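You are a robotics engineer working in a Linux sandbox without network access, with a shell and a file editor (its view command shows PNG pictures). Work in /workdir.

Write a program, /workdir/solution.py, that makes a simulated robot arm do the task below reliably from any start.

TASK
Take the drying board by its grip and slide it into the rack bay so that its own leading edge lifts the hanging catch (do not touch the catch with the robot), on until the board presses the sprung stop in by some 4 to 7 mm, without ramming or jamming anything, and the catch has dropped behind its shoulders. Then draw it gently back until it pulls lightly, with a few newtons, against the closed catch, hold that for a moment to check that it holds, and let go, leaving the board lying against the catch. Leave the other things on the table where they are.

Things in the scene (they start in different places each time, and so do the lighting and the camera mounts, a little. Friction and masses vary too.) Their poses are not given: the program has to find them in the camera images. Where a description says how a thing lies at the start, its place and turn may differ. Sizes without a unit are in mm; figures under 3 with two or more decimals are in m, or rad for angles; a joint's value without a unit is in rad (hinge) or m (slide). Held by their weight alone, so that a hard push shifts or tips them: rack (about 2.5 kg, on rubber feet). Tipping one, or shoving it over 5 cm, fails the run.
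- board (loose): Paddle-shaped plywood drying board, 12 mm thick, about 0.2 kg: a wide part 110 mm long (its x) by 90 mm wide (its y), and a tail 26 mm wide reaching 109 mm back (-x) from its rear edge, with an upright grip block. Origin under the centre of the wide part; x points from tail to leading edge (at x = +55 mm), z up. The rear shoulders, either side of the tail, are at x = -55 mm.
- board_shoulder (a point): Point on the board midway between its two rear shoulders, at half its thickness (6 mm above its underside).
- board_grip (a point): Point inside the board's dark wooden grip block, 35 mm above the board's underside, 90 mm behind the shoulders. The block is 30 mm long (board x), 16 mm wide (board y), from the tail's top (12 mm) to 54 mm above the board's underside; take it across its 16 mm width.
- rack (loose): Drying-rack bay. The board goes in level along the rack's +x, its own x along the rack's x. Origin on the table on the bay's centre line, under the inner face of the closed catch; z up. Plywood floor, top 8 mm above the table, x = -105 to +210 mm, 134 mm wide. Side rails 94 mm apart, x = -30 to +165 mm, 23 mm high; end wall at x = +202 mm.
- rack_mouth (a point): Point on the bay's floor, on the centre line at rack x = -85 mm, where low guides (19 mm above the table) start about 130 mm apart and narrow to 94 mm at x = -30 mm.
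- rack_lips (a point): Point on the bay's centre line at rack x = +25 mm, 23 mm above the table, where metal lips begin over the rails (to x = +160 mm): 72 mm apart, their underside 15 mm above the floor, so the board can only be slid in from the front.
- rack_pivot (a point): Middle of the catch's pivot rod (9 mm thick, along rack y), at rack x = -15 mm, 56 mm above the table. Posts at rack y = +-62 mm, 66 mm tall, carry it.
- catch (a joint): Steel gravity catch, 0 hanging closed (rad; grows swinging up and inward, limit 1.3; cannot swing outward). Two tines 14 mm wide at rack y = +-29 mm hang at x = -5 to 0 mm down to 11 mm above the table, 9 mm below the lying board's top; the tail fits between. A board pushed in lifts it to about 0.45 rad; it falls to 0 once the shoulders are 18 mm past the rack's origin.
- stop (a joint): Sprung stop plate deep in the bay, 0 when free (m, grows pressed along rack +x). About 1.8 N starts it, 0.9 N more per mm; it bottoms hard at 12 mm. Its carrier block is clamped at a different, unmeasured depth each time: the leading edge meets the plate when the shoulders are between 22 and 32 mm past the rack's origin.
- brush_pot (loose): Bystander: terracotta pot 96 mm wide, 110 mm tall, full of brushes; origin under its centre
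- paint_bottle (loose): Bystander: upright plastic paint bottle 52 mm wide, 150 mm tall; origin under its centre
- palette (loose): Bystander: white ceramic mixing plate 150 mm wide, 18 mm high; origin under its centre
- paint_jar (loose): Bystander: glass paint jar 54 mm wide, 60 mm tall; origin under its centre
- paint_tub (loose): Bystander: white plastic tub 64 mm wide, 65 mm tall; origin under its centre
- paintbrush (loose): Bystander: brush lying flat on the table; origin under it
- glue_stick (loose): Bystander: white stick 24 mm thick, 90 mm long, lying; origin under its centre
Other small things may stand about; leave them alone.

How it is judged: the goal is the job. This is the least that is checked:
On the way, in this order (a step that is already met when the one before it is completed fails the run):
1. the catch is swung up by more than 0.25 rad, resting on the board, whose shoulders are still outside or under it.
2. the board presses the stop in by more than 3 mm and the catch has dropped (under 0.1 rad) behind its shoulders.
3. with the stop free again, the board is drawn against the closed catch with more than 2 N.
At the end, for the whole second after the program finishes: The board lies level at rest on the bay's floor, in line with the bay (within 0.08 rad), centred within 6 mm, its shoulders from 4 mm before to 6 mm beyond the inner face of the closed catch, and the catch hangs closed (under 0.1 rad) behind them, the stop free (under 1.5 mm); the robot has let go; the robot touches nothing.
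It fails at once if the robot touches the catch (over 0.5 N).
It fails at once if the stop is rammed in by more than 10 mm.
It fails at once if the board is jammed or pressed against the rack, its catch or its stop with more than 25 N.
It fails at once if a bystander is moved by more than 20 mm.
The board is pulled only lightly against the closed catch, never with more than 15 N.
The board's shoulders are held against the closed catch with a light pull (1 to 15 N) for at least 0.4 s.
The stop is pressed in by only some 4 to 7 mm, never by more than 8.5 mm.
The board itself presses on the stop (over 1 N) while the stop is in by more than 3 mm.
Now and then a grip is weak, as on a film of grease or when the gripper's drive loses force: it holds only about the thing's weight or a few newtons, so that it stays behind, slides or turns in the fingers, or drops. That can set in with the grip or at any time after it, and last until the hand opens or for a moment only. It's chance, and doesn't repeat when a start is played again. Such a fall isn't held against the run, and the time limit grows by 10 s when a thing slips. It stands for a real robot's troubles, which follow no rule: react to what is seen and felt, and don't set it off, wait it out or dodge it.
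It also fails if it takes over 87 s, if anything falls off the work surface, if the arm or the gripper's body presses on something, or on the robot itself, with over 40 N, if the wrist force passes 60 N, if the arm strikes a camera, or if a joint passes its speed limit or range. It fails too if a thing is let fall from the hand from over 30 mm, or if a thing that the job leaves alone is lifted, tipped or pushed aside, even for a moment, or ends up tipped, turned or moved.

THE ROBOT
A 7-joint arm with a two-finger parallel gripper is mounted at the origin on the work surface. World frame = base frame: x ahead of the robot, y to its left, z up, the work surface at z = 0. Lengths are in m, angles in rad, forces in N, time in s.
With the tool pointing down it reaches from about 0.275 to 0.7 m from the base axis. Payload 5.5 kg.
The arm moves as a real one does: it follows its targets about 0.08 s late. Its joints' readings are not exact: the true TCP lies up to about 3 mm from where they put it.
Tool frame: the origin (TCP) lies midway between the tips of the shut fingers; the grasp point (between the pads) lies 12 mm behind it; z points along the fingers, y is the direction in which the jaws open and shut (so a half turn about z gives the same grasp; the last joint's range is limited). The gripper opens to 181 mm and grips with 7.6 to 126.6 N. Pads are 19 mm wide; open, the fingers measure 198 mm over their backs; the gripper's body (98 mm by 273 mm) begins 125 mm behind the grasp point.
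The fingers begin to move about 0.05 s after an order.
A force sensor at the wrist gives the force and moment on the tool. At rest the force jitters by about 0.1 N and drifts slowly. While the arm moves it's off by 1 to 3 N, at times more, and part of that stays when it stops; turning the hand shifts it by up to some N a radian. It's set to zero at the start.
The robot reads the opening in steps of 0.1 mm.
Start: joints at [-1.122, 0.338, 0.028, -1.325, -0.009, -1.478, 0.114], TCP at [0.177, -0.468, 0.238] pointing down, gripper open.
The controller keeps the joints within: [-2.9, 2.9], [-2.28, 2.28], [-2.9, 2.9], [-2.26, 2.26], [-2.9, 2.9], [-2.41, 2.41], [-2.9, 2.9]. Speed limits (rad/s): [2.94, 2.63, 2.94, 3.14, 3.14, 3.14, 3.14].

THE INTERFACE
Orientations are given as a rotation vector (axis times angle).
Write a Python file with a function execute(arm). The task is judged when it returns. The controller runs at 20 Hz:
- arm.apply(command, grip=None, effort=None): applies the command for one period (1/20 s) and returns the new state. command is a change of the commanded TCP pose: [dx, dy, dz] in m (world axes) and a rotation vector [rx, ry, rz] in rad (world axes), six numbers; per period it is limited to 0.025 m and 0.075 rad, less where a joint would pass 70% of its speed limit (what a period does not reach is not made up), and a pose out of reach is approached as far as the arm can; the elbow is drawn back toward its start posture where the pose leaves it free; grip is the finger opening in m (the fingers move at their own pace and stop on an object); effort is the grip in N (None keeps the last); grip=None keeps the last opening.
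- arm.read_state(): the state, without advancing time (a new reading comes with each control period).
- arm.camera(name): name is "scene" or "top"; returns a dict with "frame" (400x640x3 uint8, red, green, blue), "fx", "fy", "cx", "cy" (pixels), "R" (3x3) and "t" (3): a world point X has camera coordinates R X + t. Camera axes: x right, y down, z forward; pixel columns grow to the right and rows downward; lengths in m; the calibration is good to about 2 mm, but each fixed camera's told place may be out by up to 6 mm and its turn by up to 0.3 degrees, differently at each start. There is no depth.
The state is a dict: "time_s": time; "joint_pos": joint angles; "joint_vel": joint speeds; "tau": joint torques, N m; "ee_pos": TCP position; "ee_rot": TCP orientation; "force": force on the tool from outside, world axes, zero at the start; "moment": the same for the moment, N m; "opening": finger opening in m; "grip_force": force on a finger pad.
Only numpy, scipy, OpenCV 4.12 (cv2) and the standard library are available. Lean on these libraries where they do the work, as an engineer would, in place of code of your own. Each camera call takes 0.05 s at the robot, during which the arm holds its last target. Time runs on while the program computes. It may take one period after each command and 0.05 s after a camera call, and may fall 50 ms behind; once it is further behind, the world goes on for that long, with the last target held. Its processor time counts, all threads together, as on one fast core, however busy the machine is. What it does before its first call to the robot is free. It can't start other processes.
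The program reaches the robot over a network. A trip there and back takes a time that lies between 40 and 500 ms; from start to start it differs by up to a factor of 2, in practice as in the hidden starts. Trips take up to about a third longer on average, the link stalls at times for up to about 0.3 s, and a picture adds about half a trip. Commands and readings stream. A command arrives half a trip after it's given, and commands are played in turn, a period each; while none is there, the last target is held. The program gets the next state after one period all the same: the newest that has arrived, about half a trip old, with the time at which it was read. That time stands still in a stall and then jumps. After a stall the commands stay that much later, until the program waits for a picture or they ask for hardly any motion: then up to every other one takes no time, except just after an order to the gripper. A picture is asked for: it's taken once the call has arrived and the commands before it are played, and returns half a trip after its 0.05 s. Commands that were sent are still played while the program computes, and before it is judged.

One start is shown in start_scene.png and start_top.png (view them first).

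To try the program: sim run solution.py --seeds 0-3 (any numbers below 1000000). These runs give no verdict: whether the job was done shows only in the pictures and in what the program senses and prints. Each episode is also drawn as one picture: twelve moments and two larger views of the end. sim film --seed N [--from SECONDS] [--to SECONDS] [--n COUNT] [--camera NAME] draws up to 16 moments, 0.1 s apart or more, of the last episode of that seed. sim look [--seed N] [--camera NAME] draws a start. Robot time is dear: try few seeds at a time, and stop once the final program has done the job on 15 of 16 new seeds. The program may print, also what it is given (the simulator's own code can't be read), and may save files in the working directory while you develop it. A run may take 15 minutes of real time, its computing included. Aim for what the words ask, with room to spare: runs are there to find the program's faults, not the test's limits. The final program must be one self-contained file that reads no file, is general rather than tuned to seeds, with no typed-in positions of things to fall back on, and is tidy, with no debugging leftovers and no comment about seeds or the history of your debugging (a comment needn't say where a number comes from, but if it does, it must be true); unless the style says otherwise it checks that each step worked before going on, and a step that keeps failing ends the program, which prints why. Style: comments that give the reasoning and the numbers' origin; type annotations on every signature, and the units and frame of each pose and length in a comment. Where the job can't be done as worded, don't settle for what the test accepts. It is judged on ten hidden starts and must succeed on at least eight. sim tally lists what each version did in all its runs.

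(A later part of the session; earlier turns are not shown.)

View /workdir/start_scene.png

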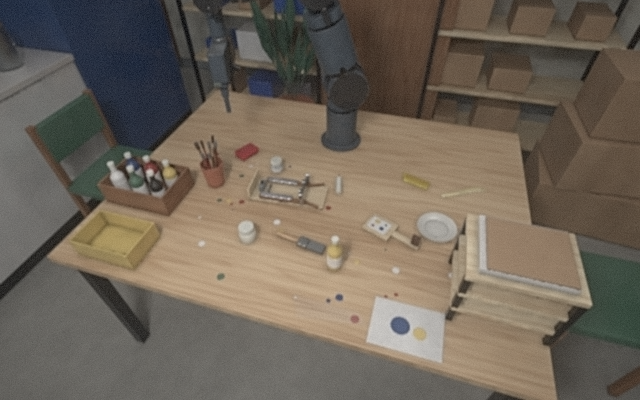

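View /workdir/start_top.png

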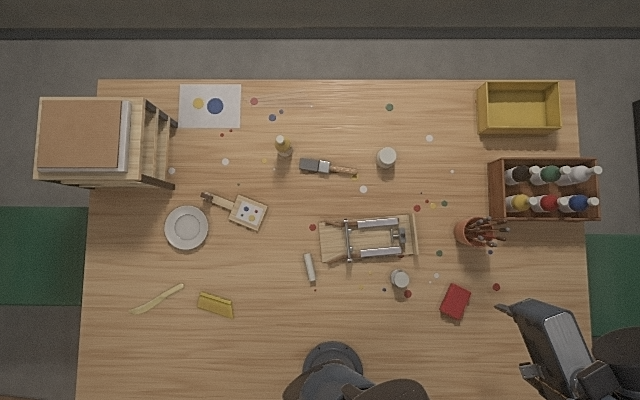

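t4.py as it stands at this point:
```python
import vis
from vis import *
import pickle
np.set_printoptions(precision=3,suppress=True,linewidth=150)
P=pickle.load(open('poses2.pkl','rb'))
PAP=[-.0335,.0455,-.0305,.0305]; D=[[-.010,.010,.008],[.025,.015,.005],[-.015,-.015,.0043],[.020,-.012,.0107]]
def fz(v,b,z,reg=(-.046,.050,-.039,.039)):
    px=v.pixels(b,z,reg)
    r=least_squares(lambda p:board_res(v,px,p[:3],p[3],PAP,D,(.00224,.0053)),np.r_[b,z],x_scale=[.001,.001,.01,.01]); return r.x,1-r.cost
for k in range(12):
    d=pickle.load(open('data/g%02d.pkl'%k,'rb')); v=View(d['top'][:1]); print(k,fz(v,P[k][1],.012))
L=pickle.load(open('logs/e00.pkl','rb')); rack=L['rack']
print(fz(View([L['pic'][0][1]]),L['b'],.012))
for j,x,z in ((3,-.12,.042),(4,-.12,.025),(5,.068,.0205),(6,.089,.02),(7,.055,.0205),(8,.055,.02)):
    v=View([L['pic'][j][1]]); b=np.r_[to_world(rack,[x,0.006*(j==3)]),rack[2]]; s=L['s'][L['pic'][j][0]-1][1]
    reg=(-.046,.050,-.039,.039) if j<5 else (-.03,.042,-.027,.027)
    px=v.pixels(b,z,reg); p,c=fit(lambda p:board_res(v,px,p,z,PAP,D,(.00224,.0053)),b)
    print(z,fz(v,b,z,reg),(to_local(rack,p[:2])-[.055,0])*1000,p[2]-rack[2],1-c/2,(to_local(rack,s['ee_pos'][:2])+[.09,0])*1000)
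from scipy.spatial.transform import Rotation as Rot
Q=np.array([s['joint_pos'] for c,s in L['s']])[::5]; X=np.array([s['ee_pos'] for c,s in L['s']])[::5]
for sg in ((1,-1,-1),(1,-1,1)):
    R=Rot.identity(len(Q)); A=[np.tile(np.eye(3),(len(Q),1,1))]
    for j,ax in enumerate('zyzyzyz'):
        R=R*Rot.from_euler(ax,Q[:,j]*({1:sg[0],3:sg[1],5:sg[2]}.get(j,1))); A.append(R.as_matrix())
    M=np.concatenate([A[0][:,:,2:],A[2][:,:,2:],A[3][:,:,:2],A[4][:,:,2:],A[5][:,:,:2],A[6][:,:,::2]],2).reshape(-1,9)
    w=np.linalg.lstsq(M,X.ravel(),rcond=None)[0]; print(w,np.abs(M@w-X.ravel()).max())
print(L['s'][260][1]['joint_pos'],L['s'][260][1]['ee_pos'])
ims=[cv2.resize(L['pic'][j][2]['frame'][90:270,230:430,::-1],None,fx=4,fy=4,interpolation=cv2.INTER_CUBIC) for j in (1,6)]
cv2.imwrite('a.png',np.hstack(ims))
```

```bash
cd /workdir; cat > solution.py <<'E'
"""Slide the drying board into the rack, latch it behind the catch and test the latch.

The top camera finds the board (by the painted paper on it) and the rack (by its
metal lips). Its absolute error of several millimetres is tolerable for the grasp
only, so the board is looked at again in the hand, next to the rack, where that
error cancels. Height, stop and catch are then found by touch. When a check fails
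the board is let go of safely, looked for again and taken up from where it lies.

Units are m, rad, N and s throughout. Frames:
  world  robot base, z up, table at z = 0
  rack   origin under the closed catch's inner face, x into the bay
  board  origin under the centre of the wide part, x towards the leading edge
A "flat pose" is [x, y, yaw] and a "hand pose" is the TCP's [x, y, z, yaw] with the
fingers pointing down; both are in the world frame unless a comment says otherwise.
"""
from collections import deque
from itertools import product
from typing import Any, Callable, Optional, Sequence

import cv2
import numpy as np
from numpy.typing import ArrayLike
from scipy.ndimage import map_coordinates
from scipy.optimize import least_squares
from scipy.spatial.transform import Rotation
from scipy.special import ndtr

Array = np.ndarray
Rect = Sequence[float]        # x0, x1, y0, y1 in m
Pixels = tuple[Array, Array]  # image rows, image columns

# Board, in m in the board frame, from the task description.
NOSE_X, SHOULDER_X, TAIL_X = 0.055, -0.055, -0.164
BOARD_TOP = 0.012
BOARD_PARTS = ((SHOULDER_X, NOSE_X, -0.045, 0.045), (TAIL_X, SHOULDER_X, -0.013, 0.013))
GRIP_X = -0.147  # 2 mm behind the block's centre, for more room between fingers and catch
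GRIP_Z = 0.023   # TCP over the underside: grip point at 35 mm, TCP 12 mm past the pads' centre
# The paper and its blue, red, green and yellow dots (x, y, radius), fitted to top pictures.
PAPER = (-0.0335, 0.0455, -0.0305, 0.0305)
DOTS = ((-0.010, 0.010, 0.008), (0.025, 0.015, 0.005),
        (-0.015, -0.015, 0.0043), (0.020, -0.012, 0.0107))

# Rack, in m in the rack frame, from the task description; the lips' outer edge and
# top were estimated from top pictures.
FLOOR = (-0.105, 0.210, -0.067, 0.067)
FLOOR_Z = 0.008
GUIDES_X = -0.085
LIP, LIP_Z = (0.025, 0.160, 0.036, 0.059), 0.026
ROD, ROD_Z = (-0.0195, -0.0105, -0.066, 0.066), 0.056
STOP_RANGE = (0.022, 0.032)           # shoulders' x when the nose meets the stop
STOP_PRELOAD, STOP_RATE = 1.8, 900.0  # N, N/m
# The board's centre of mass is 93 mm behind its nose (from the parts' volumes), so it
# lies flat on the floor from nose x = -12 mm on; 10 mm are added as a margin.
RESTS_FROM = -0.002

# Robot.
PERIOD = 0.05        # s
REACH = (0.29, 0.71)  # m from the base axis, about the stated range
WRIST_ZERO = 0.17    # rad; logged moves give joint 7 = WRIST_ZERO - (hand yaw - azimuth)
WRIST_RANGE = 2.65   # rad; the 2.9 limit less room for that rule's error
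FIRM, GENTLE = 80.0, 12.0  # N of grip; firm, as the pads carry the board's 0.2 N m by friction
JAWS_OPEN = 0.055    # m; 19 mm each side of the block, twice the camera's error

# Choices.
TRAVEL_Z = 0.27      # m, TCP height over brush pot and bottle
HOVER_Z = 0.085      # m, TCP height 23 mm over the block of a board lying in the bay
CARRY_LOW = 0.030    # m, board's underside: over the lying things, yet a slip is a short fall
CARRY_HIGH = 0.170   # m, over the 150 mm bottle, when no clear way is found
FLOAT = 0.0012       # m over the floor; the lips leave 3 mm and the arm rides a little high
PRESS_DEPTH = 0.0055  # m, middle of the 4 to 7 mm asked for
PULL = 4.5           # N, "a few newtons"
GOOD_FIT = 0.78      # share of picture variance explained; clear views give 0.86 to 0.97
ATTEMPTS = 5


class Setback(Exception):
    """A step did not work; the board can be let go of and taken again."""


class GiveUp(Exception):
    """The job cannot go on."""


# ---------------------------------------------------------------- plane geometry

def wrap(angle: float) -> float:
    """The same angle within +-pi."""
    return (angle + np.pi) % (2 * np.pi) - np.pi


def turn(yaw: float) -> Array:
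    """Matrix of a turn about z in the plane."""
    return np.array([[np.cos(yaw), -np.sin(yaw)], [np.sin(yaw), np.cos(yaw)]])


def to_world(frame: Array, xy: ArrayLike) -> Array:
    """Points (m) given in the flat pose `frame`, in that pose's parent frame."""
    return np.asarray(xy) @ turn(frame[2]).T + frame[:2]


def to_local(frame: Array, xy: ArrayLike) -> Array:
    """Inverse of to_world."""
    return (np.asarray(xy) - frame[:2]) @ turn(frame[2])


def compose(frame: Array, pose: ArrayLike) -> Array:
    """Flat `pose` given in `frame`, in that frame's parent."""
    return np.append(to_world(frame, pose[:2]), frame[2] + pose[2])


def relative(frame: Array, pose: Array) -> Array:
    """Flat `pose` as seen from `frame`."""
    return np.append(to_local(frame, pose[:2]), wrap(pose[2] - frame[2]))


def flat(hand_pose: Array) -> Array:
    """Flat pose of a hand pose."""
    return hand_pose[[0, 1, 3]]


def at_height(pose: Array, z: float) -> Array:
    """Hand pose of a flat pose with the TCP at world z (m)."""
    return np.insert(pose, 2, z)


def corners(rect: Rect) -> Array:
    """The corners of a rectangle (m), in order."""
    x0, x1, y0, y1 = rect
    return np.array([[x0, y0], [x1, y0], [x1, y1], [x0, y1]])


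def inside(x: Array, y: Array, rect: Rect) -> Array:
    """Which of the points (m, the rectangle's frame) lie in the rectangle."""
    return (x > rect[0]) & (x < rect[1]) & (y > rect[2]) & (y < rect[3])


def ease(u: ArrayLike) -> Array:
    """Minimum-jerk progress for a time share u; its peak rate is 1.875."""
    u = np.clip(u, 0, 1)
    return u ** 3 * (10 - 15 * u + 6 * u * u)


# Points about 20 mm apart that cover the board (m, board frame).
FOOTPRINT = np.array([point for x0, x1, y0, y1 in BOARD_PARTS for point in product(
    np.linspace(x0, x1, 6), np.linspace(y0, y1, 2 + int((y1 - y0) / 0.03)))])


# ------------------------------------------------------------------------ vision

class View:
    """A top picture as brightness and two colour channels that shadows hardly change."""

    def __init__(self, shot: dict[str, Any]) -> None:
        intrinsics = np.array([[shot["fx"], 0, shot["cx"]], [0, shot["fy"], shot["cy"]], [0, 0, 1]])
        self.projection = intrinsics @ np.column_stack([shot["R"], shot["t"]])
        red, green, blue = cv2.split(shot["frame"].astype(np.float32))
        luma = 0.299 * red + 0.587 * green + 0.114 * blue
        # The camera sharpens brightness but blurs colour: soften the halos, and divide
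        # colour by a brightness that is blurred about as much as the colour is.
        self.luma = cv2.GaussianBlur(luma, (0, 0), 0.7)
        level = cv2.GaussianBlur(luma, (0, 0), 1.3) + 5
        self.blue = (blue - red) / level  # high on paper and metal, low on wood
        self.green = (2 * green - red - blue) / level

    def homography(self, frame: Array, z: float) -> Array:
        """From (x, y) in m in the flat pose `frame`, at world height z, to pixels."""
        c, s = np.cos(frame[2]), np.sin(frame[2])
        return self.projection @ np.array([[c, -s, frame[0]], [s, c, frame[1]], [0, 0, z], [0, 0, 1]])

    def rectify(self, image: Array, frame: Array, z: float, half: float, cell: float) -> Array:
        """Plan of the square +-half (m) about `frame` at height z; columns x, rows y."""
        grid = np.array([[cell, 0, -half], [0, cell, -half], [0, 0, 1]])
        size = round(2 * half / cell)
        return cv2.warpPerspective(image, self.homography(frame, z) @ grid, (size, size),
                                   flags=cv2.INTER_LINEAR | cv2.WARP_INVERSE_MAP,
                                   borderMode=cv2.BORDER_REPLICATE)

    def pixels(self, frame: Array, z: float, *rects: Rect) -> Pixels:
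        """The pixels that show rectangles (m, in `frame`) at world height z."""
        mask = np.zeros(self.luma.shape, np.uint8)
        for rect in rects:
            outline = cv2.perspectiveTransform(corners(rect)[None], self.homography(frame, z))
            cv2.fillConvexPoly(mask, np.round(outline).astype(np.int32), 1)
        if not mask.any():
            raise GiveUp("the board or the rack is outside the top camera's view")
        return np.nonzero(mask)

    def on_plane(self, pixels: Pixels, frame: Array, z: float) -> Array:
        """x and y (m, in `frame`) where the pixels' rays meet world height z."""
        points = np.column_stack(pixels[::-1]).astype(float)
        return cv2.perspectiveTransform(points[None], np.linalg.inv(self.homography(frame, z)))[0].T


def soft_rect(x: Array, y: Array, rect: Rect, blur: float) -> Array:
    """A rectangle with a Gaussian blur (all in m, one frame)."""
    return ((ndtr((x - rect[0]) / blur) - ndtr((x - rect[1]) / blur))
            * (ndtr((y - rect[2]) / blur) - ndtr((y - rect[3]) / blur)))


def paper_shapes(x: Array, y: Array, blur: float) -> list[Array]:
    """The blurred paper and its four dots (m, board frame)."""
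    dots = [ndtr((radius - np.hypot(x - cx, y - cy)) / blur) for cx, cy, radius in DOTS]
    return [soft_rect(x, y, PAPER, blur), *dots]


def unexplained(values: Array, x: Array, y: Array, shapes: list[Array]) -> Array:
    """What is left of pixel values once each shape has its best colour on a sloping
    background, scaled so that the squares sum to the unexplained share of variance.
    Solving for the colours makes the fits independent of the lighting."""
    basis = np.column_stack([np.ones_like(x), x, y, *shapes])
    rest = values - basis @ np.linalg.lstsq(basis, values, rcond=None)[0]
    return rest / (np.linalg.norm(values - values.mean()) + 1e-9)


def refine(misfit: Callable[[Array, Pixels], Array], region: Callable[[Array], Pixels],
           pose: Array) -> tuple[Array, float]:
    """Best flat pose near `pose` and the share of variance it explains. The second
    round picks the pixels anew around the first round's result."""
    for _ in range(2):
        result = least_squares(misfit, pose, args=(region(pose),),
                               x_scale=[0.001, 0.001, 0.01], max_nfev=12, xtol=1e-6)
        if np.linalg.norm(result.x[:2] - pose[:2]) > 0.03:
            return pose, 0.0
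        pose = result.x
    return pose, 1 - 2 * result.cost


def search(view: View, template: Callable[[Array, Array], Array], rect: Rect, z: float,
           yaw_step: float) -> Array:
    """Rough flat pose of a colour template (m, own frame, within `rect`, at world
    height z), tried at every heading all over the arm's workspace."""
    half, cell = 0.55, 0.005  # m
    patch = template(*np.meshgrid(np.arange(rect[0], rect[1], cell),
                                  np.arange(rect[2], rect[3], cell))).astype(np.float32)
    found = []
    for yaw in np.arange(-np.pi, np.pi, yaw_step):
        frame = np.array([np.mean(REACH), 0, yaw])
        scores = cv2.matchTemplate(view.rectify(view.blue, frame, z, half, cell), patch,
                                   cv2.TM_CCOEFF_NORMED)
        _, score, _, place = cv2.minMaxLoc(scores)
        origin = np.array(place) * cell - half - [rect[0], rect[2]]
        found.append((score, compose(frame, [*origin, 0])))
    return max(found, key=lambda hit: hit[0])[1]


def find_rack(view: View) -> tuple[Array, float]:
    """Flat pose of the rack and the fit's quality. Only colour is used, because
    shadows and glints shift the lips' edges in brightness."""
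    blur = 0.004  # m, the colour channel's

    def template(x: Array, y: Array) -> Array:
        return soft_rect(x, abs(y), LIP, blur) + 0.6 * soft_rect(x, y, ROD, blur)

    def region(pose: Array) -> Pixels:
        # Strips along both lips, leaving out the stop between them.
        return view.pixels(pose, LIP_Z, (-0.035, 0.172, 0.024, 0.070), (-0.035, 0.172, -0.070, -0.024))

    def misfit(pose: Array, pixels: Pixels) -> Array:
        x, y = view.on_plane(pixels, pose, LIP_Z)
        shapes = [soft_rect(x, y, LIP, blur), soft_rect(x, -y, LIP, blur),
                  soft_rect(*view.on_plane(pixels, pose, ROD_Z), ROD, blur),
                  soft_rect(x, y, (*FLOOR[:2], -0.047, 0.047), blur)]
        return unexplained(view.blue[pixels], x, y, shapes)

    return refine(misfit, region, search(view, template, (-0.05, 0.18, -0.075, 0.075), LIP_Z, 0.08))


def find_stop(view: View, rack: Array) -> float:
    """The shoulders' rack x (m) at which the nose will meet the stop, from the grey
    plate and carrier block, whose sizes were estimated from top pictures."""
    blur, top = 0.004, 0.030  # m; `top` is the block's world height
    pixels = view.pixels(rack, top, (0.120, 0.200, -0.024, 0.024))
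    x, y = view.on_plane(pixels, rack, top)
    x_floor, _ = view.on_plane(pixels, rack, FLOOR_Z)

    def misfit(shoulders: float) -> float:
        face = shoulders + NOSE_X - SHOULDER_X
        # A box shows from its front bottom edge to its rear top edge.
        shapes = [(ndtr((x_floor - face - front) / blur) - ndtr((x - face - back) / blur))
                  * ndtr((half - abs(y)) / blur)
                  for front, back, half in ((0.0, 0.002, 0.022), (0.003, 0.024, 0.003), (0.024, 0.046, 0.025))]
        return float(np.sum(unexplained(view.blue[pixels], x, y, shapes) ** 2))

    return float(min(np.arange(STOP_RANGE[0] - 0.003, STOP_RANGE[1] + 0.003, 0.00025), key=misfit))


def fit_board(view: View, rack: Array, guesses: Sequence[Array], z: float) -> tuple[Array, float]:
    """Flat pose of the board, whose top is at world height z (m), starting from the
    best of the guessed flat poses; and the fit's quality."""

    def region(pose: Array) -> Pixels:
        # The paper with a rim of plywood, less what lips, rod and tines may hide.
        rows, columns = pixels = view.pixels(pose, z, (-0.046, 0.050, -0.039, 0.039))
        x, y = view.on_plane(pixels, rack, LIP_Z)
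        hidden = inside(x, abs(y), (0.018, 0.167, 0.028, 0.067)) | inside(x, abs(y), (-0.020, 0.025, 0.016, 0.067))
        hidden |= inside(*view.on_plane(pixels, rack, ROD_Z), (-0.026, -0.004, -0.07, 0.07))
        return (rows[~hidden], columns[~hidden]) if hidden.mean() < 0.8 else pixels

    def misfit(pose: Array, pixels: Pixels) -> Array:
        x, y = view.on_plane(pixels, pose, z)
        # Blurs (m) of the two channels, fitted along with the paper's layout.
        return np.concatenate([unexplained(image[pixels], x, y, paper_shapes(x, y, blur))
                               for image, blur in ((view.luma, 0.0022), (view.blue, 0.0053))]) / np.sqrt(2)

    return refine(misfit, region, min(guesses, key=lambda pose: np.sum(misfit(pose, region(pose)) ** 2)))


def find_board(view: View, rack: Array) -> tuple[Array, float]:
    """Flat pose of the board, lying on the table or in the bay, and the fit's quality."""

    def template(x: Array, y: Array) -> Array:
        # Rough blueness of the paper, of its dots against it, and of plywood against table.
        return (np.tensordot([1, 0.6, -1.3, 0, -1.3], paper_shapes(x, y, 0.005), 1)
                + 0.3 * soft_rect(x, y, BOARD_PARTS[0], 0.005))

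    guess = search(view, template, (-0.065, 0.065, -0.055, 0.055), BOARD_TOP, 0.15)
    pose, quality = fit_board(view, rack, [guess], BOARD_TOP)
    if quality > GOOD_FIT and not on_rack(pose, rack):
        return pose, quality
    # The lips spoil the template, so the bay is scanned along its axis.
    along = [compose(rack, [x, 0, 0]) for x in np.arange(-0.12, 0.095, 0.005)]
    return max((pose, quality), fit_board(view, rack, [guess, *along], FLOOR_Z + BOARD_TOP),
               key=lambda fit: fit[1] > GOOD_FIT and on_rack(fit[0], rack) and fit[1])


def on_rack(board: Array, rack: Array) -> bool:
    """Whether any of the board is over the rack's floor (both flat poses)."""
    return bool(inside(*to_local(rack, to_world(board, FOOTPRINT)).T, FLOOR).any())


class Clutter:
    """Distance to the things on the table, from a view that the arm does not block."""
    HALF, CELL = 0.55, 0.005  # m, the map's half width and cell size

    def __init__(self, view: View, rack: Array, board: Array) -> None:
        self.frame = np.array([np.mean(REACH), 0, 0])  # flat pose of the map's centre
        blue, green = (view.rectify(image, self.frame, BOARD_TOP, self.HALF, self.CELL)
                       for image in (view.blue, view.green))
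        # Wood is the commonest colour; the limits lie beyond what its grain and shadows do.
        things = (abs(blue - np.median(blue)) > 0.22) | (abs(green - np.median(green)) > 0.12)
        things = things.astype(np.uint8)
        rim = np.array([-0.012, 0.012, -0.012, 0.012])  # m, for colour blur and parallax
        for frame, rect in ((board, BOARD_PARTS[0]), (board, BOARD_PARTS[1]), (rack, FLOOR)):
            self.paint(things, frame, rim + rect, 0)
        # Paint splashes are flat and smaller than any bystander (glue stick: 2160 mm2).
        _, labels, stats, _ = cv2.connectedComponentsWithStats(things)
        things[stats[labels, cv2.CC_STAT_AREA] * self.CELL ** 2 < 0.0012] = 0
        self.paint(things, rack, (GUIDES_X, *FLOOR[1:]), 1)
        self.distance = cv2.distanceTransform(1 - things, cv2.DIST_L2, 5) * self.CELL

    def cells(self, xy: Array) -> Array:
        """Column and row of world points (m)."""
        return (to_local(self.frame, xy) + self.HALF) / self.CELL

    def paint(self, image: Array, frame: Array, rect: Rect, value: int) -> None:
        """Fill a rectangle (m, in the flat pose `frame`) in the map."""
        cv2.fillConvexPoly(image, np.round(self.cells(to_world(frame, corners(rect)))).astype(np.int32), value)

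    def clearance(self, boards: Array) -> Array:
        """The board's distance (m) from the nearest thing, for each of N flat poses."""
        points = boards[:, None, :2] + np.einsum("ijn,pj->npi", turn(boards[:, 2]), FOOTPRINT)
        return map_coordinates(self.distance, self.cells(points).T[::-1], order=1, mode="nearest").min(axis=0)


# ---------------------------------------------------------------------- planning

def grips_of(boards: Array) -> Array:
    """World x, y (m) of the grasp for each of N flat board poses."""
    return boards[:, :2] + GRIP_X * np.column_stack([np.cos(boards[:, 2]), np.sin(boards[:, 2])])


def plan_carry(start: Array, goal: Array, clutter: Clutter) -> tuple[Array, float]:
    """Flat hand poses that take the board from flat pose `start` to `goal`, and the
    least clearance (m) on the way. The board turns about its middle, where it sweeps
    least; the bend of the path, the timing and sense of the turn and which way round
    the jaws are are chosen for clearance, reach, wrist range and time."""
    u = np.linspace(0, 1, 33)
    middle = (NOSE_X + TAIL_X) / 2  # m, board x
    first, last = to_world(start, [middle, 0]), to_world(goal, [middle, 0])
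    short = wrap(goal[2] - start[2])
    bends = np.linspace(-0.09, 0.09, 5)  # m, world offset of the path's halfway point
    best = (np.inf, None, 0.0)
    for bend, timing, swing in product(product(bends, bends), (u, u * u, u * (2 - u)),
                                       (short, short - np.copysign(2 * np.pi, short))):
        yaw = start[2] + swing * timing
        centre = first + np.outer(u, last - first) + np.outer(4 * u * (1 - u), bend)
        boards = np.column_stack([centre - middle * np.column_stack([np.cos(yaw), np.sin(yaw)]), yaw])
        grips = grips_of(boards)
        radius = np.hypot(*grips.T)
        if radius.min() < min(REACH[0], *radius[[0, -1]]) or radius.max() > max(REACH[1], *radius[[0, -1]]):
            continue
        clearance = clutter.clearance(boards)
        # Costs are roughly seconds; nearness counts from 40 mm and outweighs the rest.
        cost = (60 * np.mean(np.maximum(1 - clearance / 0.04, 0) ** 2) + abs(swing)
                + 4 * np.linalg.norm(np.diff(grips, axis=0), axis=1).sum())
        azimuth = np.arctan2(grips[:, 1], grips[:, 0])
        for half_turns in range(-3, 4):
            hand_yaw = yaw + half_turns * np.pi
            wrist = abs(WRIST_ZERO - hand_yaw + azimuth).max()
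            if wrist < WRIST_RANGE and cost + 0.1 * wrist < best[0]:
                best = (cost + 0.1 * wrist, np.column_stack([grips, hand_yaw]), clearance.min())
    if best[1] is None:
        raise GiveUp("no way from the board to the rack is within the arm's range")
    return best[1], float(best[2])


# ------------------------------------------------------------------------- robot

class Hand:
    """The arm with the fingers pointing down, and a watch on what it holds."""

    def __init__(self, arm: Any) -> None:
        self.arm = arm
        self.state = arm.read_state()
        self.readings = deque([self.state], maxlen=40)  # distinct states, newest last
        self.fresh = True      # False while the link stalls
        self.holding = False   # the grip is checked every period
        self.airborne = 0      # readings since the board has hung free; 0: not watched
        self.trip = 0.0        # s, longest recent picture call, a bound on the link's delay
        self.target = np.zeros(4)  # commanded hand pose
        self.target = self.pose()
        self.level()

    def pose(self) -> Array:
        """Measured hand pose, its yaw on the same winding as the target's."""
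        axes = Rotation.from_rotvec(self.state["ee_rot"]).as_matrix()
        yaw = self.target[3] + wrap(np.arctan2(axes[1, 0], axes[0, 0]) - self.target[3])
        return np.append(self.state["ee_pos"], yaw)

    def level(self) -> None:
        """Take out the small tilt that the hand starts with."""
        down = Rotation.from_euler("xz", [np.pi, self.target[3]])
        tilt = down * Rotation.from_rotvec(self.state["ee_rot"]).inv()
        self.state = self.arm.apply([0, 0, 0, *tilt.as_rotvec()])

    def recent(self, key: str, count: int, skip: int = 0) -> Array:
        """Median of a state entry over `count` readings, leaving out the `skip` newest."""
        return np.median([state[key] for state in list(self.readings)[::-1][skip:skip + count]], axis=0)

    def pitch_moment(self, count: int, skip: int = 0) -> float:
        """Median moment (N m) about the jaws' axis, which carries the board's overhang."""
        states = list(self.readings)[::-1][skip:skip + count]
        turns = Rotation.from_rotvec([state["ee_rot"] for state in states])
        return float(np.median(turns.apply([state["moment"] for state in states], inverse=True)[:, 1]))

    def step(self, target: Array, grip: Optional[float] = None, effort: Optional[float] = None) -> None:
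        """One period towards a hand pose, with an opening (m) and a grip (N) if given."""
        change = target - self.target
        state = self.arm.apply([*change[:3], 0, 0, change[3]], grip=grip, effort=effort)
        self.target = target.copy()
        self.fresh = state["time_s"] > self.state["time_s"]
        self.state = state
        if self.fresh:
            self.readings.append(state)
            self.check_grip()

    def check_grip(self) -> None:
        """Raise a Setback if the board has left the fingers or has turned in them."""
        if self.holding and not self.has_block():
            raise Setback("the board has left the fingers")
        if self.holding and self.recent("grip_force", 3) < 0.4 * FIRM:
            raise Setback("the gripper has lost its force")
        if self.airborne:
            self.airborne += 1
            # The overhang's 0.2 N m vanishes when the nose sinks onto something, whereas
            # the sensor's own offset changes slowly and its spikes are brief.
            if self.airborne > 16 and abs(self.pitch_moment(7) - self.pitch_moment(7, 9)) > 0.13:
                raise Setback("the board has turned in the fingers")

    def has_block(self) -> bool:
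        """Whether the jaws stand at the block's 16 mm."""
        return abs(self.state["opening"] - 0.016) < 0.003

    def wait(self, seconds: float) -> None:
        """Hold the target."""
        for _ in range(round(seconds / PERIOD)):
            self.step(self.target)

    def follow(self, path: Array, speed: float) -> None:
        """Ease along evenly spaced hand poses, peaking at `speed` (m/s) or 1.3 rad/s,
        below the 1.5 rad/s at which the controller would clip the commands."""
        legs = np.diff(path, axis=0) * (len(path) - 1)
        seconds = 1.875 * max(np.linalg.norm(legs[:, :3], axis=1).max() / speed, abs(legs[:, 3]).max() / 1.3, 0.3)
        count = int(np.ceil(seconds / PERIOD))
        knots = np.linspace(0, 1, len(path))
        for u in ease(np.arange(1, count + 1) / count):
            self.step(np.array([np.interp(u, knots, column) for column in path.T]))

    def move(self, goal: Array, speed: float) -> None:
        """Straight to a hand pose, peaking at `speed` (m/s)."""
        self.follow(np.array([self.target, goal]), speed)

    def move_z(self, z: float, speed: float) -> None:
        """Straight up or down to world z (m)."""
        self.move(at_height(flat(self.target), z), speed)

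    def swing(self, goal: Array) -> None:
        """To a hand pose along an arc about the base, which a straight line might cut."""
        ends = np.array([[np.hypot(*pose[:2]), np.arctan2(pose[1], pose[0]), *pose[2:]]
                         for pose in (self.target, goal)])
        radius, azimuth, z, yaw = np.linspace(*ends, 40).T
        self.follow(np.column_stack([radius * np.cos(azimuth), radius * np.sin(azimuth), z, yaw]), 0.45)

    def settle(self) -> None:
        """Wait until the commands are played and the arm has stopped creeping. Joint
        friction leaves it about 1 mm off; much more means that it did not get there."""
        self.wait(self.trip + 0.1)
        for _ in range(30):
            places = np.array([state["ee_pos"] for state in list(self.readings)[-5:]])
            error = np.linalg.norm(places[-1] - self.target[:3])
            if self.fresh and np.ptp(places, axis=0).max() < 0.0004 and error < 0.002:
                return
            self.wait(PERIOD)
        if error > 0.006:
            self.target = self.pose()
            raise Setback(f"the hand stopped {error * 1000:.0f} mm short of its target")

    def look(self) -> View:
        """A top picture, taken once all commands are played."""
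        view = View(self.arm.camera("top"))
        before, self.state = self.state["time_s"], self.arm.read_state()
        self.trip = self.trip or float(np.clip(self.state["time_s"] - before, 0.2, 0.6))
        return view

    def close(self) -> None:
        """Grip the block: gently first, so that the board centres itself without a blow."""
        self.step(self.target, grip=0.0, effort=GENTLE)
        self.await_jaws(lambda: self.state["grip_force"] > 1)
        self.step(self.target, effort=FIRM)
        self.await_jaws(lambda: self.recent("grip_force", 3) > 0.8 * FIRM)
        self.holding = True
        self.check_grip()

    def open(self) -> None:
        """Let go."""
        self.holding, self.airborne = False, 0
        self.step(self.target, grip=JAWS_OPEN)
        if not self.await_jaws(lambda: abs(self.state["opening"] - JAWS_OPEN) < 0.006):
            raise GiveUp("the gripper does not open")

    def await_jaws(self, done: Callable[[], bool]) -> bool:
        """Wait up to 2 s for the jaws; whether they got there."""
        for _ in range(round(2.0 / PERIOD)):
            if done():
                return True
            self.wait(PERIOD)
        return False


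# ----------------------------------------------------------------------- the job

class Job:
    """The steps of the task and what has been learnt on the way."""

    def __init__(self, arm: Any) -> None:
        self.hand = Hand(arm)
        self.home = self.hand.target.copy()  # hand pose that hides nothing from the camera
        for _ in range(3):
            view = self.hand.look()
            self.rack, rack_quality = find_rack(view)  # flat pose
            self.board, board_quality = find_board(view, self.rack)  # flat pose, as last seen lying
            if min(rack_quality, board_quality) > GOOD_FIT:
                break
        else:
            raise GiveUp(f"rack or board not found (fits {rack_quality:.2f}, {board_quality:.2f})")
        self.stop_x = find_stop(view, self.rack)  # m, rack x of the shoulders at the stop
        self.clutter = Clutter(view, self.rack, self.board)
        self.stage = self.choose_stage()
        # The hand's flat pose in the frame of the board as the camera sees it. Once
        # measured it includes the camera's error near the rack.
        self.hold = np.array([GRIP_X, 0.0, 0.0])
        self.table_z = GRIP_Z            # m, TCP's world z with the held board on the table
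        self.floor_z = GRIP_Z + FLOOR_Z  # m, the same with it on the bay's floor
        self.tare = np.zeros(3)          # N, world: the force reading with nothing touched
        self.at_rack = False             # the board is lined up and on its way in
        self.pressed = False             # the stop has been pressed
        self.tested = False              # the catch has held the pull

    def choose_stage(self) -> Array:
        """Flat board pose for lining up: nose 12 mm before the floor, or as near to
        that as the arm reaches."""
        for nose in np.arange(FLOOR[0] - 0.012, -0.055, 0.005):  # m, rack x
            stage = compose(self.rack, [nose - NOSE_X, 0, 0])
            if np.linalg.norm(to_world(stage, [GRIP_X, 0])) < REACH[1] + 0.01:
                break
        return stage

    # Where the held board is, and what it feels

    def hand_for(self, board: Array, z: float) -> Array:
        """Hand pose, with the TCP at world z (m), that holds the board at a flat pose."""
        pose = compose(board, self.hold)
        pose[2] = self.hand.target[3] + wrap(pose[2] - self.hand.target[3])
        return at_height(pose, z)

    def board_for(self, hand_pose: Array) -> Array:
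        """Flat pose of the board held at a hand pose."""
        return compose(flat(hand_pose), relative(self.hold, np.zeros(3)))

    def rack_x(self, board_x: float, hand_pose: Array) -> float:
        """Rack x (m) of the point at `board_x` (m) on the board's axis, at a hand pose."""
        return float(to_local(self.rack, to_world(self.board_for(hand_pose), [board_x, 0]))[0])

    def shifted(self, x: float, y: float = 0.0, z: float = 0.0) -> Array:
        """The commanded hand pose moved by x, y, z (m) along the rack's axes."""
        return self.hand.target + [*turn(self.rack[2]) @ [x, y], z, 0]

    def load(self, count: int = 3) -> Array:
        """Force on the board (N, rack axes), as the median of `count` readings."""
        force = self.hand.recent("force", count) - self.tare
        return np.append(force[:2] @ turn(self.rack[2]), force[2])

    def retare(self) -> None:
        """Zero the force; its offset changes with every larger move."""
        self.tare = self.hand.recent("force", 9)

    def feed(self, speed: float) -> None:
        """One period along the bay at `speed` (m/s), giving way to rails, floor and lips.
        Slow feeds wait out a stall of the link, as they rely on what is felt."""
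        if not self.hand.fresh and abs(speed) < 0.008:
            self.hand.wait(PERIOD)
            return
        _, side, up = self.load()
        if np.hypot(side, up) > 14:
            raise Setback("the board is binding in the bay")
        # The dead bands (N) cover the sensor's error. Contacts measured about 13 N/mm, so
        # 0.15 mm/s per N relieves them in 0.5 s, slowly enough for the link's delay.
        give = [np.clip(0.00015 * (force - np.clip(force, -band, band)), -0.001, 0.001)
                for force, band in ((side, 1.0), (up, 1.5))]
        self.hand.step(self.shifted(*PERIOD * np.array([speed, *give])))

    def creep(self, overrun: float) -> float:
        """The speed (m/s) at which the hand goes `overrun` (m) before it can react."""
        return overrun / (self.hand.trip + 0.1)

    # Taking and leaving the board

    def grasp(self, pose: Array, z: float) -> None:
        """Grip the block with the hand at a flat pose and the TCP at world z (m)."""
        hand = self.hand
        hand.step(hand.target, grip=JAWS_OPEN)
        near = np.linalg.norm(pose[:2] - hand.target[:2]) < 0.1 or on_rack(self.board, self.rack)
        if near and hand.target[2] < 2 * HOVER_Z:
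            hand.move(at_height(pose, HOVER_Z), 0.25)
        else:
            hand.move_z(TRAVEL_Z, 0.3)
            hand.swing(at_height(pose, TRAVEL_Z))
        hand.move_z(z, 0.25 if hand.target[2] > 2 * HOVER_Z else 0.1)
        hand.settle()
        self.retare()
        self.empty_moment = hand.pitch_moment(7)  # N m
        hand.close()

    def grasp_on_rack(self, z: float) -> None:
        """Grip the board where it lies on the rack, with the TCP at world z (m). The
        measured hold keeps the jaws from forcing it against a rail."""
        self.hold[0] = GRIP_X
        self.grasp(flat(self.hand_for(self.board, z)), z)

    def set_down(self) -> None:
        """Lower the board to the table, or until it rests on something, and let go."""
        hand = self.hand
        hand.holding, hand.airborne = False, 0
        # A gentle grip lets a crooked board right itself instead of being pressed down.
        hand.move_z(min(hand.target[2], self.table_z + CARRY_LOW), 0.1)
        hand.step(hand.target, effort=GENTLE)
        hand.wait(0.3)
        self.retare()
        while hand.target[2] > self.table_z + 0.002 and self.load()[2] < 6:
            hand.step(self.shifted(0, 0, -0.02 * PERIOD))
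        hand.open()

    def withdraw(self) -> None:
        """Draw the board back off the rack and leave it on the table."""
        hand = self.hand
        hand.move_z(max(hand.target[2], self.floor_z + 0.004), 0.03)
        hand.move(self.hand_for(compose(self.rack, [FLOOR[0] - 0.015 - NOSE_X, 0, 0]), hand.target[2]), 0.1)
        self.set_down()

    def let_go(self) -> None:
        """After a setback, leave the board where it lies flat and unloaded."""
        hand = self.hand
        hand.holding, hand.airborne = False, 0
        if not hand.has_block():
            hand.open()
        elif not self.at_rack:
            self.set_down()
        elif self.rack_x(NOSE_X, hand.target) < RESTS_FROM + 0.012:
            self.withdraw()
        else:
            # Back off the stop or an obstacle, unless that would be into the catch.
            if not self.pressed or self.rack_x(SHOULDER_X, hand.target) > 0.02:
                hand.move(self.shifted(-0.006), 0.02)
            hand.open()

    def survey(self) -> None:
        """Lift the open hand and find the board, from further off if the arm hides it."""
        hand = self.hand
        hand.move_z(max(hand.target[2], HOVER_Z), 0.12)
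        if self.at_rack:
            hand.move(self.hand_for(self.stage, HOVER_Z), 0.3)
        self.at_rack = False
        for far in (False, True, True):
            if far:
                hand.move_z(TRAVEL_Z, 0.3)
                wrist = hand.target[3] - np.arctan2(hand.target[1], hand.target[0])
                hand.swing(np.array([*self.home[:2], TRAVEL_Z, np.arctan2(self.home[1], self.home[0]) + wrist]))
            self.board, quality = find_board(hand.look(), self.rack)
            if quality > GOOD_FIT:
                return
        raise GiveUp(f"the board is not to be seen lying face up (fit {quality:.2f})")

    # The steps

    def fetch(self) -> None:
        """Pick the board off the table and carry it to the stage."""
        hand = self.hand
        path, clearance = plan_carry(self.board, self.stage, self.clutter)
        self.grasp(path[0], GRIP_Z)
        self.hold = relative(self.board, path[0])
        self.table_z = hand.pose()[2]
        self.floor_z = self.table_z + FLOOR_Z
        z = self.table_z + (CARRY_LOW if clearance > 0.003 else CARRY_HIGH)
        hand.move_z(self.table_z + CARRY_LOW, 0.07)
        hand.wait(hand.trip + 0.1)
        if abs(hand.pitch_moment(7) - self.empty_moment) < 0.08:  # under half the overhang's moment
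            raise Setback("the board's nose did not come up")
        hand.airborne = 1
        if z > hand.target[2] + 0.001:
            hand.move_z(z, 0.2)
        hand.follow(np.insert(path, 2, z, axis=1), 0.3)
        if z > self.table_z + CARRY_LOW + 0.001:
            hand.move_z(self.table_z + CARRY_LOW, 0.2)

    def line_up(self) -> None:
        """See how the board sits in the hand and put it in line, 5 mm above the floor."""
        hand = self.hand
        hand.settle()
        top = hand.pose()[2] - self.table_z + BOARD_TOP  # m, world z
        guesses = [compose(self.stage, [x, y, 0]) for x, y in product(np.linspace(-0.012, 0.012, 5), repeat=2)]
        seen, quality = fit_board(hand.look(), self.rack, guesses, top)
        error = relative(self.board_for(hand.pose()), seen)
        # The camera's error can enter twice along the board, at the grasp and here.
        if quality < GOOD_FIT or np.any(abs(error) > [0.02, 0.015, 0.05]):
            raise Setback(f"the board is not where the hand should hold it (fit {quality:.2f})")
        self.hold = relative(seen, flat(hand.pose()))
        self.at_rack = True
        hand.move(self.hand_for(self.stage, self.floor_z + 0.005), 0.035)
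        hand.wait(0.3)
        self.retare()

    def slide(self, goal: float, end_speed: float) -> None:
        """Feed the nose to rack x = `goal` (m), arriving at `end_speed` (m/s). It creeps
        past the front edges of floor and lips, which a crooked board would hit."""
        hand = self.hand
        slow = self.creep(0.0011)  # 1.1 mm into a rigid edge gives about 14 N
        speed = 0.0
        while (nose := self.rack_x(NOSE_X, hand.target)) < goal:
            if self.load()[0] < -3.5:
                raise Setback(f"the board is blocked with its nose at {nose * 1000:.0f} mm")
            # Speeds taper at 3 /s with the distance left, which the arm follows without overshoot.
            to_edge = min(max(edge - 0.002 - nose, nose - edge - 0.003, 0) for edge in (FLOOR[0], LIP[0]))
            speed = min(speed + 0.004, 0.04, slow + 3 * to_edge, end_speed + 3 * (goal - nose))
            self.feed(speed)

    def find_floor(self) -> None:
        """Touch the floor with the overhanging nose, a soft contact of about 2 N/mm."""
        hand = self.hand
        hand.airborne = 0
        hand.wait(0.3)
        self.retare()
        while self.load()[2] < 1.3:
            if hand.pose()[2] < self.floor_z - 0.004:
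                raise Setback("the board does not feel the floor")
            hand.step(self.shifted(0, 0, -self.creep(0.0011) * PERIOD * hand.fresh))
        touch_z = hand.pose()[2] + 0.0008  # m, back to where the force began to rise
        if touch_z > self.floor_z + 0.0028:
            raise Setback("the board hangs nose down")
        self.floor_z = touch_z
        hand.move_z(self.floor_z + FLOAT, 0.02)
        hand.wait(0.3)

    def press_stop(self) -> None:
        """Slide in and press the stop. Its depth is read twice, from the travel since the
        first touch and from the spring's force; a slip shows as a gap between the two."""
        hand = self.hand
        speed = self.creep(0.0017)
        self.slide(STOP_RANGE[0] - 0.002 + NOSE_X - SHOULDER_X, speed)
        self.retare()
        while -self.load()[0] < 0.8 * STOP_PRELOAD:
            if self.rack_x(SHOULDER_X, hand.pose()) > min(self.stop_x, STOP_RANGE[1]) + 0.005:
                raise Setback("the stop was not felt where it was seen")
            self.feed(speed)
        # The median lags by a reading, and the force takes another to build up.
        touch = self.rack_x(SHOULDER_X, hand.pose()) - speed * PERIOD

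        def depths() -> tuple[float, float]:
            return (self.rack_x(SHOULDER_X, hand.pose()) - touch,
                    (-self.load(5)[0] - STOP_PRELOAD) / STOP_RATE)

        goal = touch + PRESS_DEPTH  # m, rack x of the commanded shoulders
        for _ in range(3):
            while (left := goal - self.rack_x(SHOULDER_X, hand.target)) > 1e-5:
                by_travel, by_force = depths()
                if by_travel - by_force > 0.003:
                    raise Setback("the board slides in the fingers against the stop")
                if by_force > 0.008:
                    raise Setback("the stop resists more than its spring does")
                self.feed(min(speed, left / PERIOD))
            hand.settle()
            by_travel, by_force = depths()
            # Make up a shortfall, but never beyond 7 mm of travel.
            more = min(PRESS_DEPTH - min(by_travel, by_force), 0.0068 - by_travel)
            if min(by_travel, by_force) > 0.0045 or more < 0.0002:
                break
            goal += more
        if min(by_travel, by_force) < 0.004:
            raise Setback(f"the stop went in by only {min(by_travel, by_force) * 1000:.1f} mm")
        self.pressed = True
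        print(f"stop pressed {by_travel * 1000:.1f} mm by travel, {by_force * 1000:.1f} mm by force; "
              f"felt at {touch * 1000:.1f} mm, seen at {self.stop_x * 1000:.1f} mm")
        # If the board has slid back in the fingers, the catch will come that much sooner.
        self.hold[0] += max(0.0, self.rack_x(SHOULDER_X, hand.pose()) - self.stop_x - min(by_travel, by_force))

    def test_catch(self) -> None:
        """Draw the board back against the catch and hold a light pull for a second."""
        hand = self.hand
        slow = self.creep(0.0005)  # the catch is rigid: 0.5 mm of overrun is about 6 N
        speed = 0.0
        while (left := self.rack_x(SHOULDER_X, hand.target) - 0.003) > 0:
            if self.load()[0] > 4:
                raise Setback("the board is held back before the catch")
            speed = min(speed + 0.003, 0.02, slow + 2.5 * left)
            self.feed(-speed)
        if abs(self.load(9)[0]) < 1.5:
            self.retare()
        held = 0
        for _ in range(round(15 / PERIOD)):
            pull = self.load()[0]
            shoulders = self.rack_x(SHOULDER_X, hand.pose())
            if shoulders < -0.005:
                raise Setback("the catch does not hold the board, or the fingers slide")
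            held = held + hand.fresh if 3 < pull < 10 else 0
            if held * PERIOD >= 1.0:
                self.tested = True
                print(f"catch held {self.load(9)[0]:.1f} N with the shoulders at {shoulders * 1000:.1f} mm")
                return
            # Ease off as the pull builds up, and stand still while it is about right.
            self.feed(-slow * np.interp(pull, [0.7, 2.5, PULL - 1, PULL + 2.5, PULL + 6], [1, 0.3, 0, 0, -0.6]))
        raise Setback("the pull against the catch did not become steady")

    def attempt(self) -> None:
        """Carry on from wherever the board lies, until it has been let go of."""
        x, y, yaw = relative(self.rack, self.board)
        if x + NOSE_X > RESTS_FROM and abs(y) < 0.01 and abs(yaw) < 0.1:
            self.at_rack = True
            self.grasp_on_rack(self.floor_z)
            self.floor_z = self.hand.pose()[2]
            self.hold = relative(self.board, flat(self.hand.pose()))
            self.hand.move_z(self.floor_z + FLOAT, 0.02)
            self.hand.settle()
            self.retare()
        elif on_rack(self.board, self.rack):
            # Half on the floor it lies tilted, and would stay so in the fingers.
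            self.at_rack = True
            self.grasp_on_rack(self.table_z + FLOOR_Z / 2)
            self.withdraw()
            return
        else:
            self.fetch()
            self.line_up()
            self.slide(-0.055, 0.005)  # half the wide part over the floor, 10 mm from the guides
            self.find_floor()
        if not self.pressed:
            self.press_stop()
        self.test_catch()
        self.hand.open()

    def run(self) -> None:
        """Work until the camera shows the tested board lying against the catch."""
        for _ in range(ATTEMPTS):
            try:
                self.attempt()
            except Setback as setback:
                print(f"setback at {self.hand.state['time_s']:.1f} s: {setback}")
                self.let_go()
            self.survey()
            x, y, yaw = relative(self.rack, self.board)
            if self.tested and abs(x + SHOULDER_X) < 0.003 and abs(y) < 0.005 and abs(yaw) < 0.06:
                print(f"done: shoulders seen {(x + SHOULDER_X) * 1000:.1f} mm from the catch, "
                      f"{y * 1000:.1f} mm off centre, turned {yaw:.3f} rad")
                return
        raise GiveUp(f"the board was not latched in {ATTEMPTS} attempts")


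def execute(arm: Any) -> None:
    """Do the job, or say why not."""
    try:
        Job(arm).run()
    except GiveUp as reason:
        print(f"giving up: {reason}")
E
cat > t5.py <<'E'
from solution import *
import pickle,time,glob
np.set_printoptions(precision=3,suppress=True,linewidth=150)
ims=[]
for f in sorted(glob.glob('data/g*.pkl')):
    d=pickle.load(open(f,'rb')); t=time.process_time(); v=View(d['top'][0]); r,q=find_rack(v); b,qb=find_board(v,r); s=find_stop(v,r); c=Clutter(v,r,b); t1=time.process_time()-t
    st=compose(r,[-.117-.055,0,0]); path,cl=plan_carry(b,st,c)
    print(f,r,round(q,2),b,round(qb,2),round(s*1000,1),'clear',round(cl*1000),'swing',round(path[-1,2]-path[0,2],2),'r',np.hypot(*path[-1,:2]).round(3),round(t1,2),round(time.process_time()-t-t1,2))
    im=np.clip(v.rectify(d['top'][0]['frame'],c.frame,.012,.55,.005/3)*1.2,0,255).astype('u1')[...,::-1].copy()
    m=cv2.resize((c.distance==0).astype('u1'),None,fx=3,fy=3,interpolation=0); cv2.drawContours(im,cv2.findContours(m,cv2.RETR_LIST,1)[0],-1,(0,0,255),1)
    off=path[0,2]-b[2]
    for p in path[::4]:
        bb=compose(np.r_[p[:2],p[2]-off],[-GRIP_X,0,0])
        for rc in BOARD_PARTS: cv2.polylines(im,[(c.cells(to_world(bb,corners(rc)))*3).astype('i4')],True,(255,0,0),1)
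    ims.append(im[150:650,130:580])
cv2.imwrite('a.png',np.vstack([np.hstack(ims[i:i+4]) for i in range(0,12,4)]))
L=pickle.load(open('logs/e00.pkl','rb'))
for j in range(len(L['pic'])):
    b,q=find_board(View(L['pic'][j][1]),L['rack']); print(relative(L['rack'],b),q)
E
python3 t5.py
```

View /workdir/a.png

```text
data/g00.pkl [ 0.592 -0.139 -1.372] 0.88 [ 0.582  0.197 -1.648] 0.97 27.8 clear 32 swing 0.28 r 0.557 1.21 0.1
data/g01.pkl [ 0.641 -0.067 -1.54 ] 0.88 [0.361 0.281 2.818] 0.97 31.8 clear 31 swing 1.93 r 0.679 0.97 0.12
data/g02.pkl [ 0.481 -0.123 -1.532] 0.89 [0.612 0.149 0.066] 0.98 30.5 clear 5 swing -1.6 r 0.508 0.9 0.12
data/g03.pkl [ 0.499 -0.187 -1.396] 0.87 [ 0.516  0.146 -2.839] 0.97 27.3 clear 30 swing 1.44 r 0.461 0.75 0.09
data/g04.pkl [ 0.627 -0.071 -1.669] 0.91 [0.506 0.16  2.966] 0.97 23.5 clear 30 swing 1.65 r 0.703 0.67 0.07
data/g05.pkl [ 0.617 -0.204 -1.759] 0.88 [0.467 0.166 2.515] 0.97 34.0 clear 32 swing 2.01 r 0.686 0.71 0.08
data/g06.pkl [ 0.476 -0.028 -1.623] 0.91 [ 0.541  0.19  -0.048] 0.98 29.8 clear 30 swing -1.58 r 0.572 0.63 0.07
data/g07.pkl [ 0.584 -0.19  -1.388] 0.89 [ 0.584  0.084 -1.828] 0.97 31.0 clear 32 swing 0.44 r 0.54 0.67 0.07
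data/g08.pkl [ 0.478 -0.077 -1.45 ] 0.87 [ 0.606  0.234 -0.127] 0.97 26.0 clear 30 swing -1.32 r 0.501 0.84 0.12
data/g09.pkl [ 0.63  -0.151 -1.451] 0.89 [0.647 0.199 1.367] 0.98 23.8 clear 31 swing -2.82 r 0.615 0.88 0.08
data/g10.pkl [ 0.613 -0.106 -1.779] 0.86 [0.432 0.21  1.772] 0.97 32.3 clear 29 swing 2.73 r 0.71 0.91 0.09
data/g11.pkl [ 0.584 -0.147 -1.727] 0.9 [ 0.433  0.16  -1.575] 0.96 27.0 clear 29 swing -0.15 r 0.656 0.75 0.09
[-0.356 -0.268 -1.925] 0.9717348020907556
[ 0.144  0.142 -2.213] 0.788452644754844
[ 0.143  0.142 -2.232] 0.7889626934363725
[-0.12   0.011  0.008] 0.9361450061865643
[-0.12   0.001  0.011] 0.9182681809655759
[ 0.068 -0.     0.01 ] 0.9520225275637595
[ 0.09  -0.     0.018] 0.9512695923746636
[ 0.055 -0.001  0.011] 0.9615928970260209
[ 0.055 -0.001  0.001] 0.9549221788766519
```

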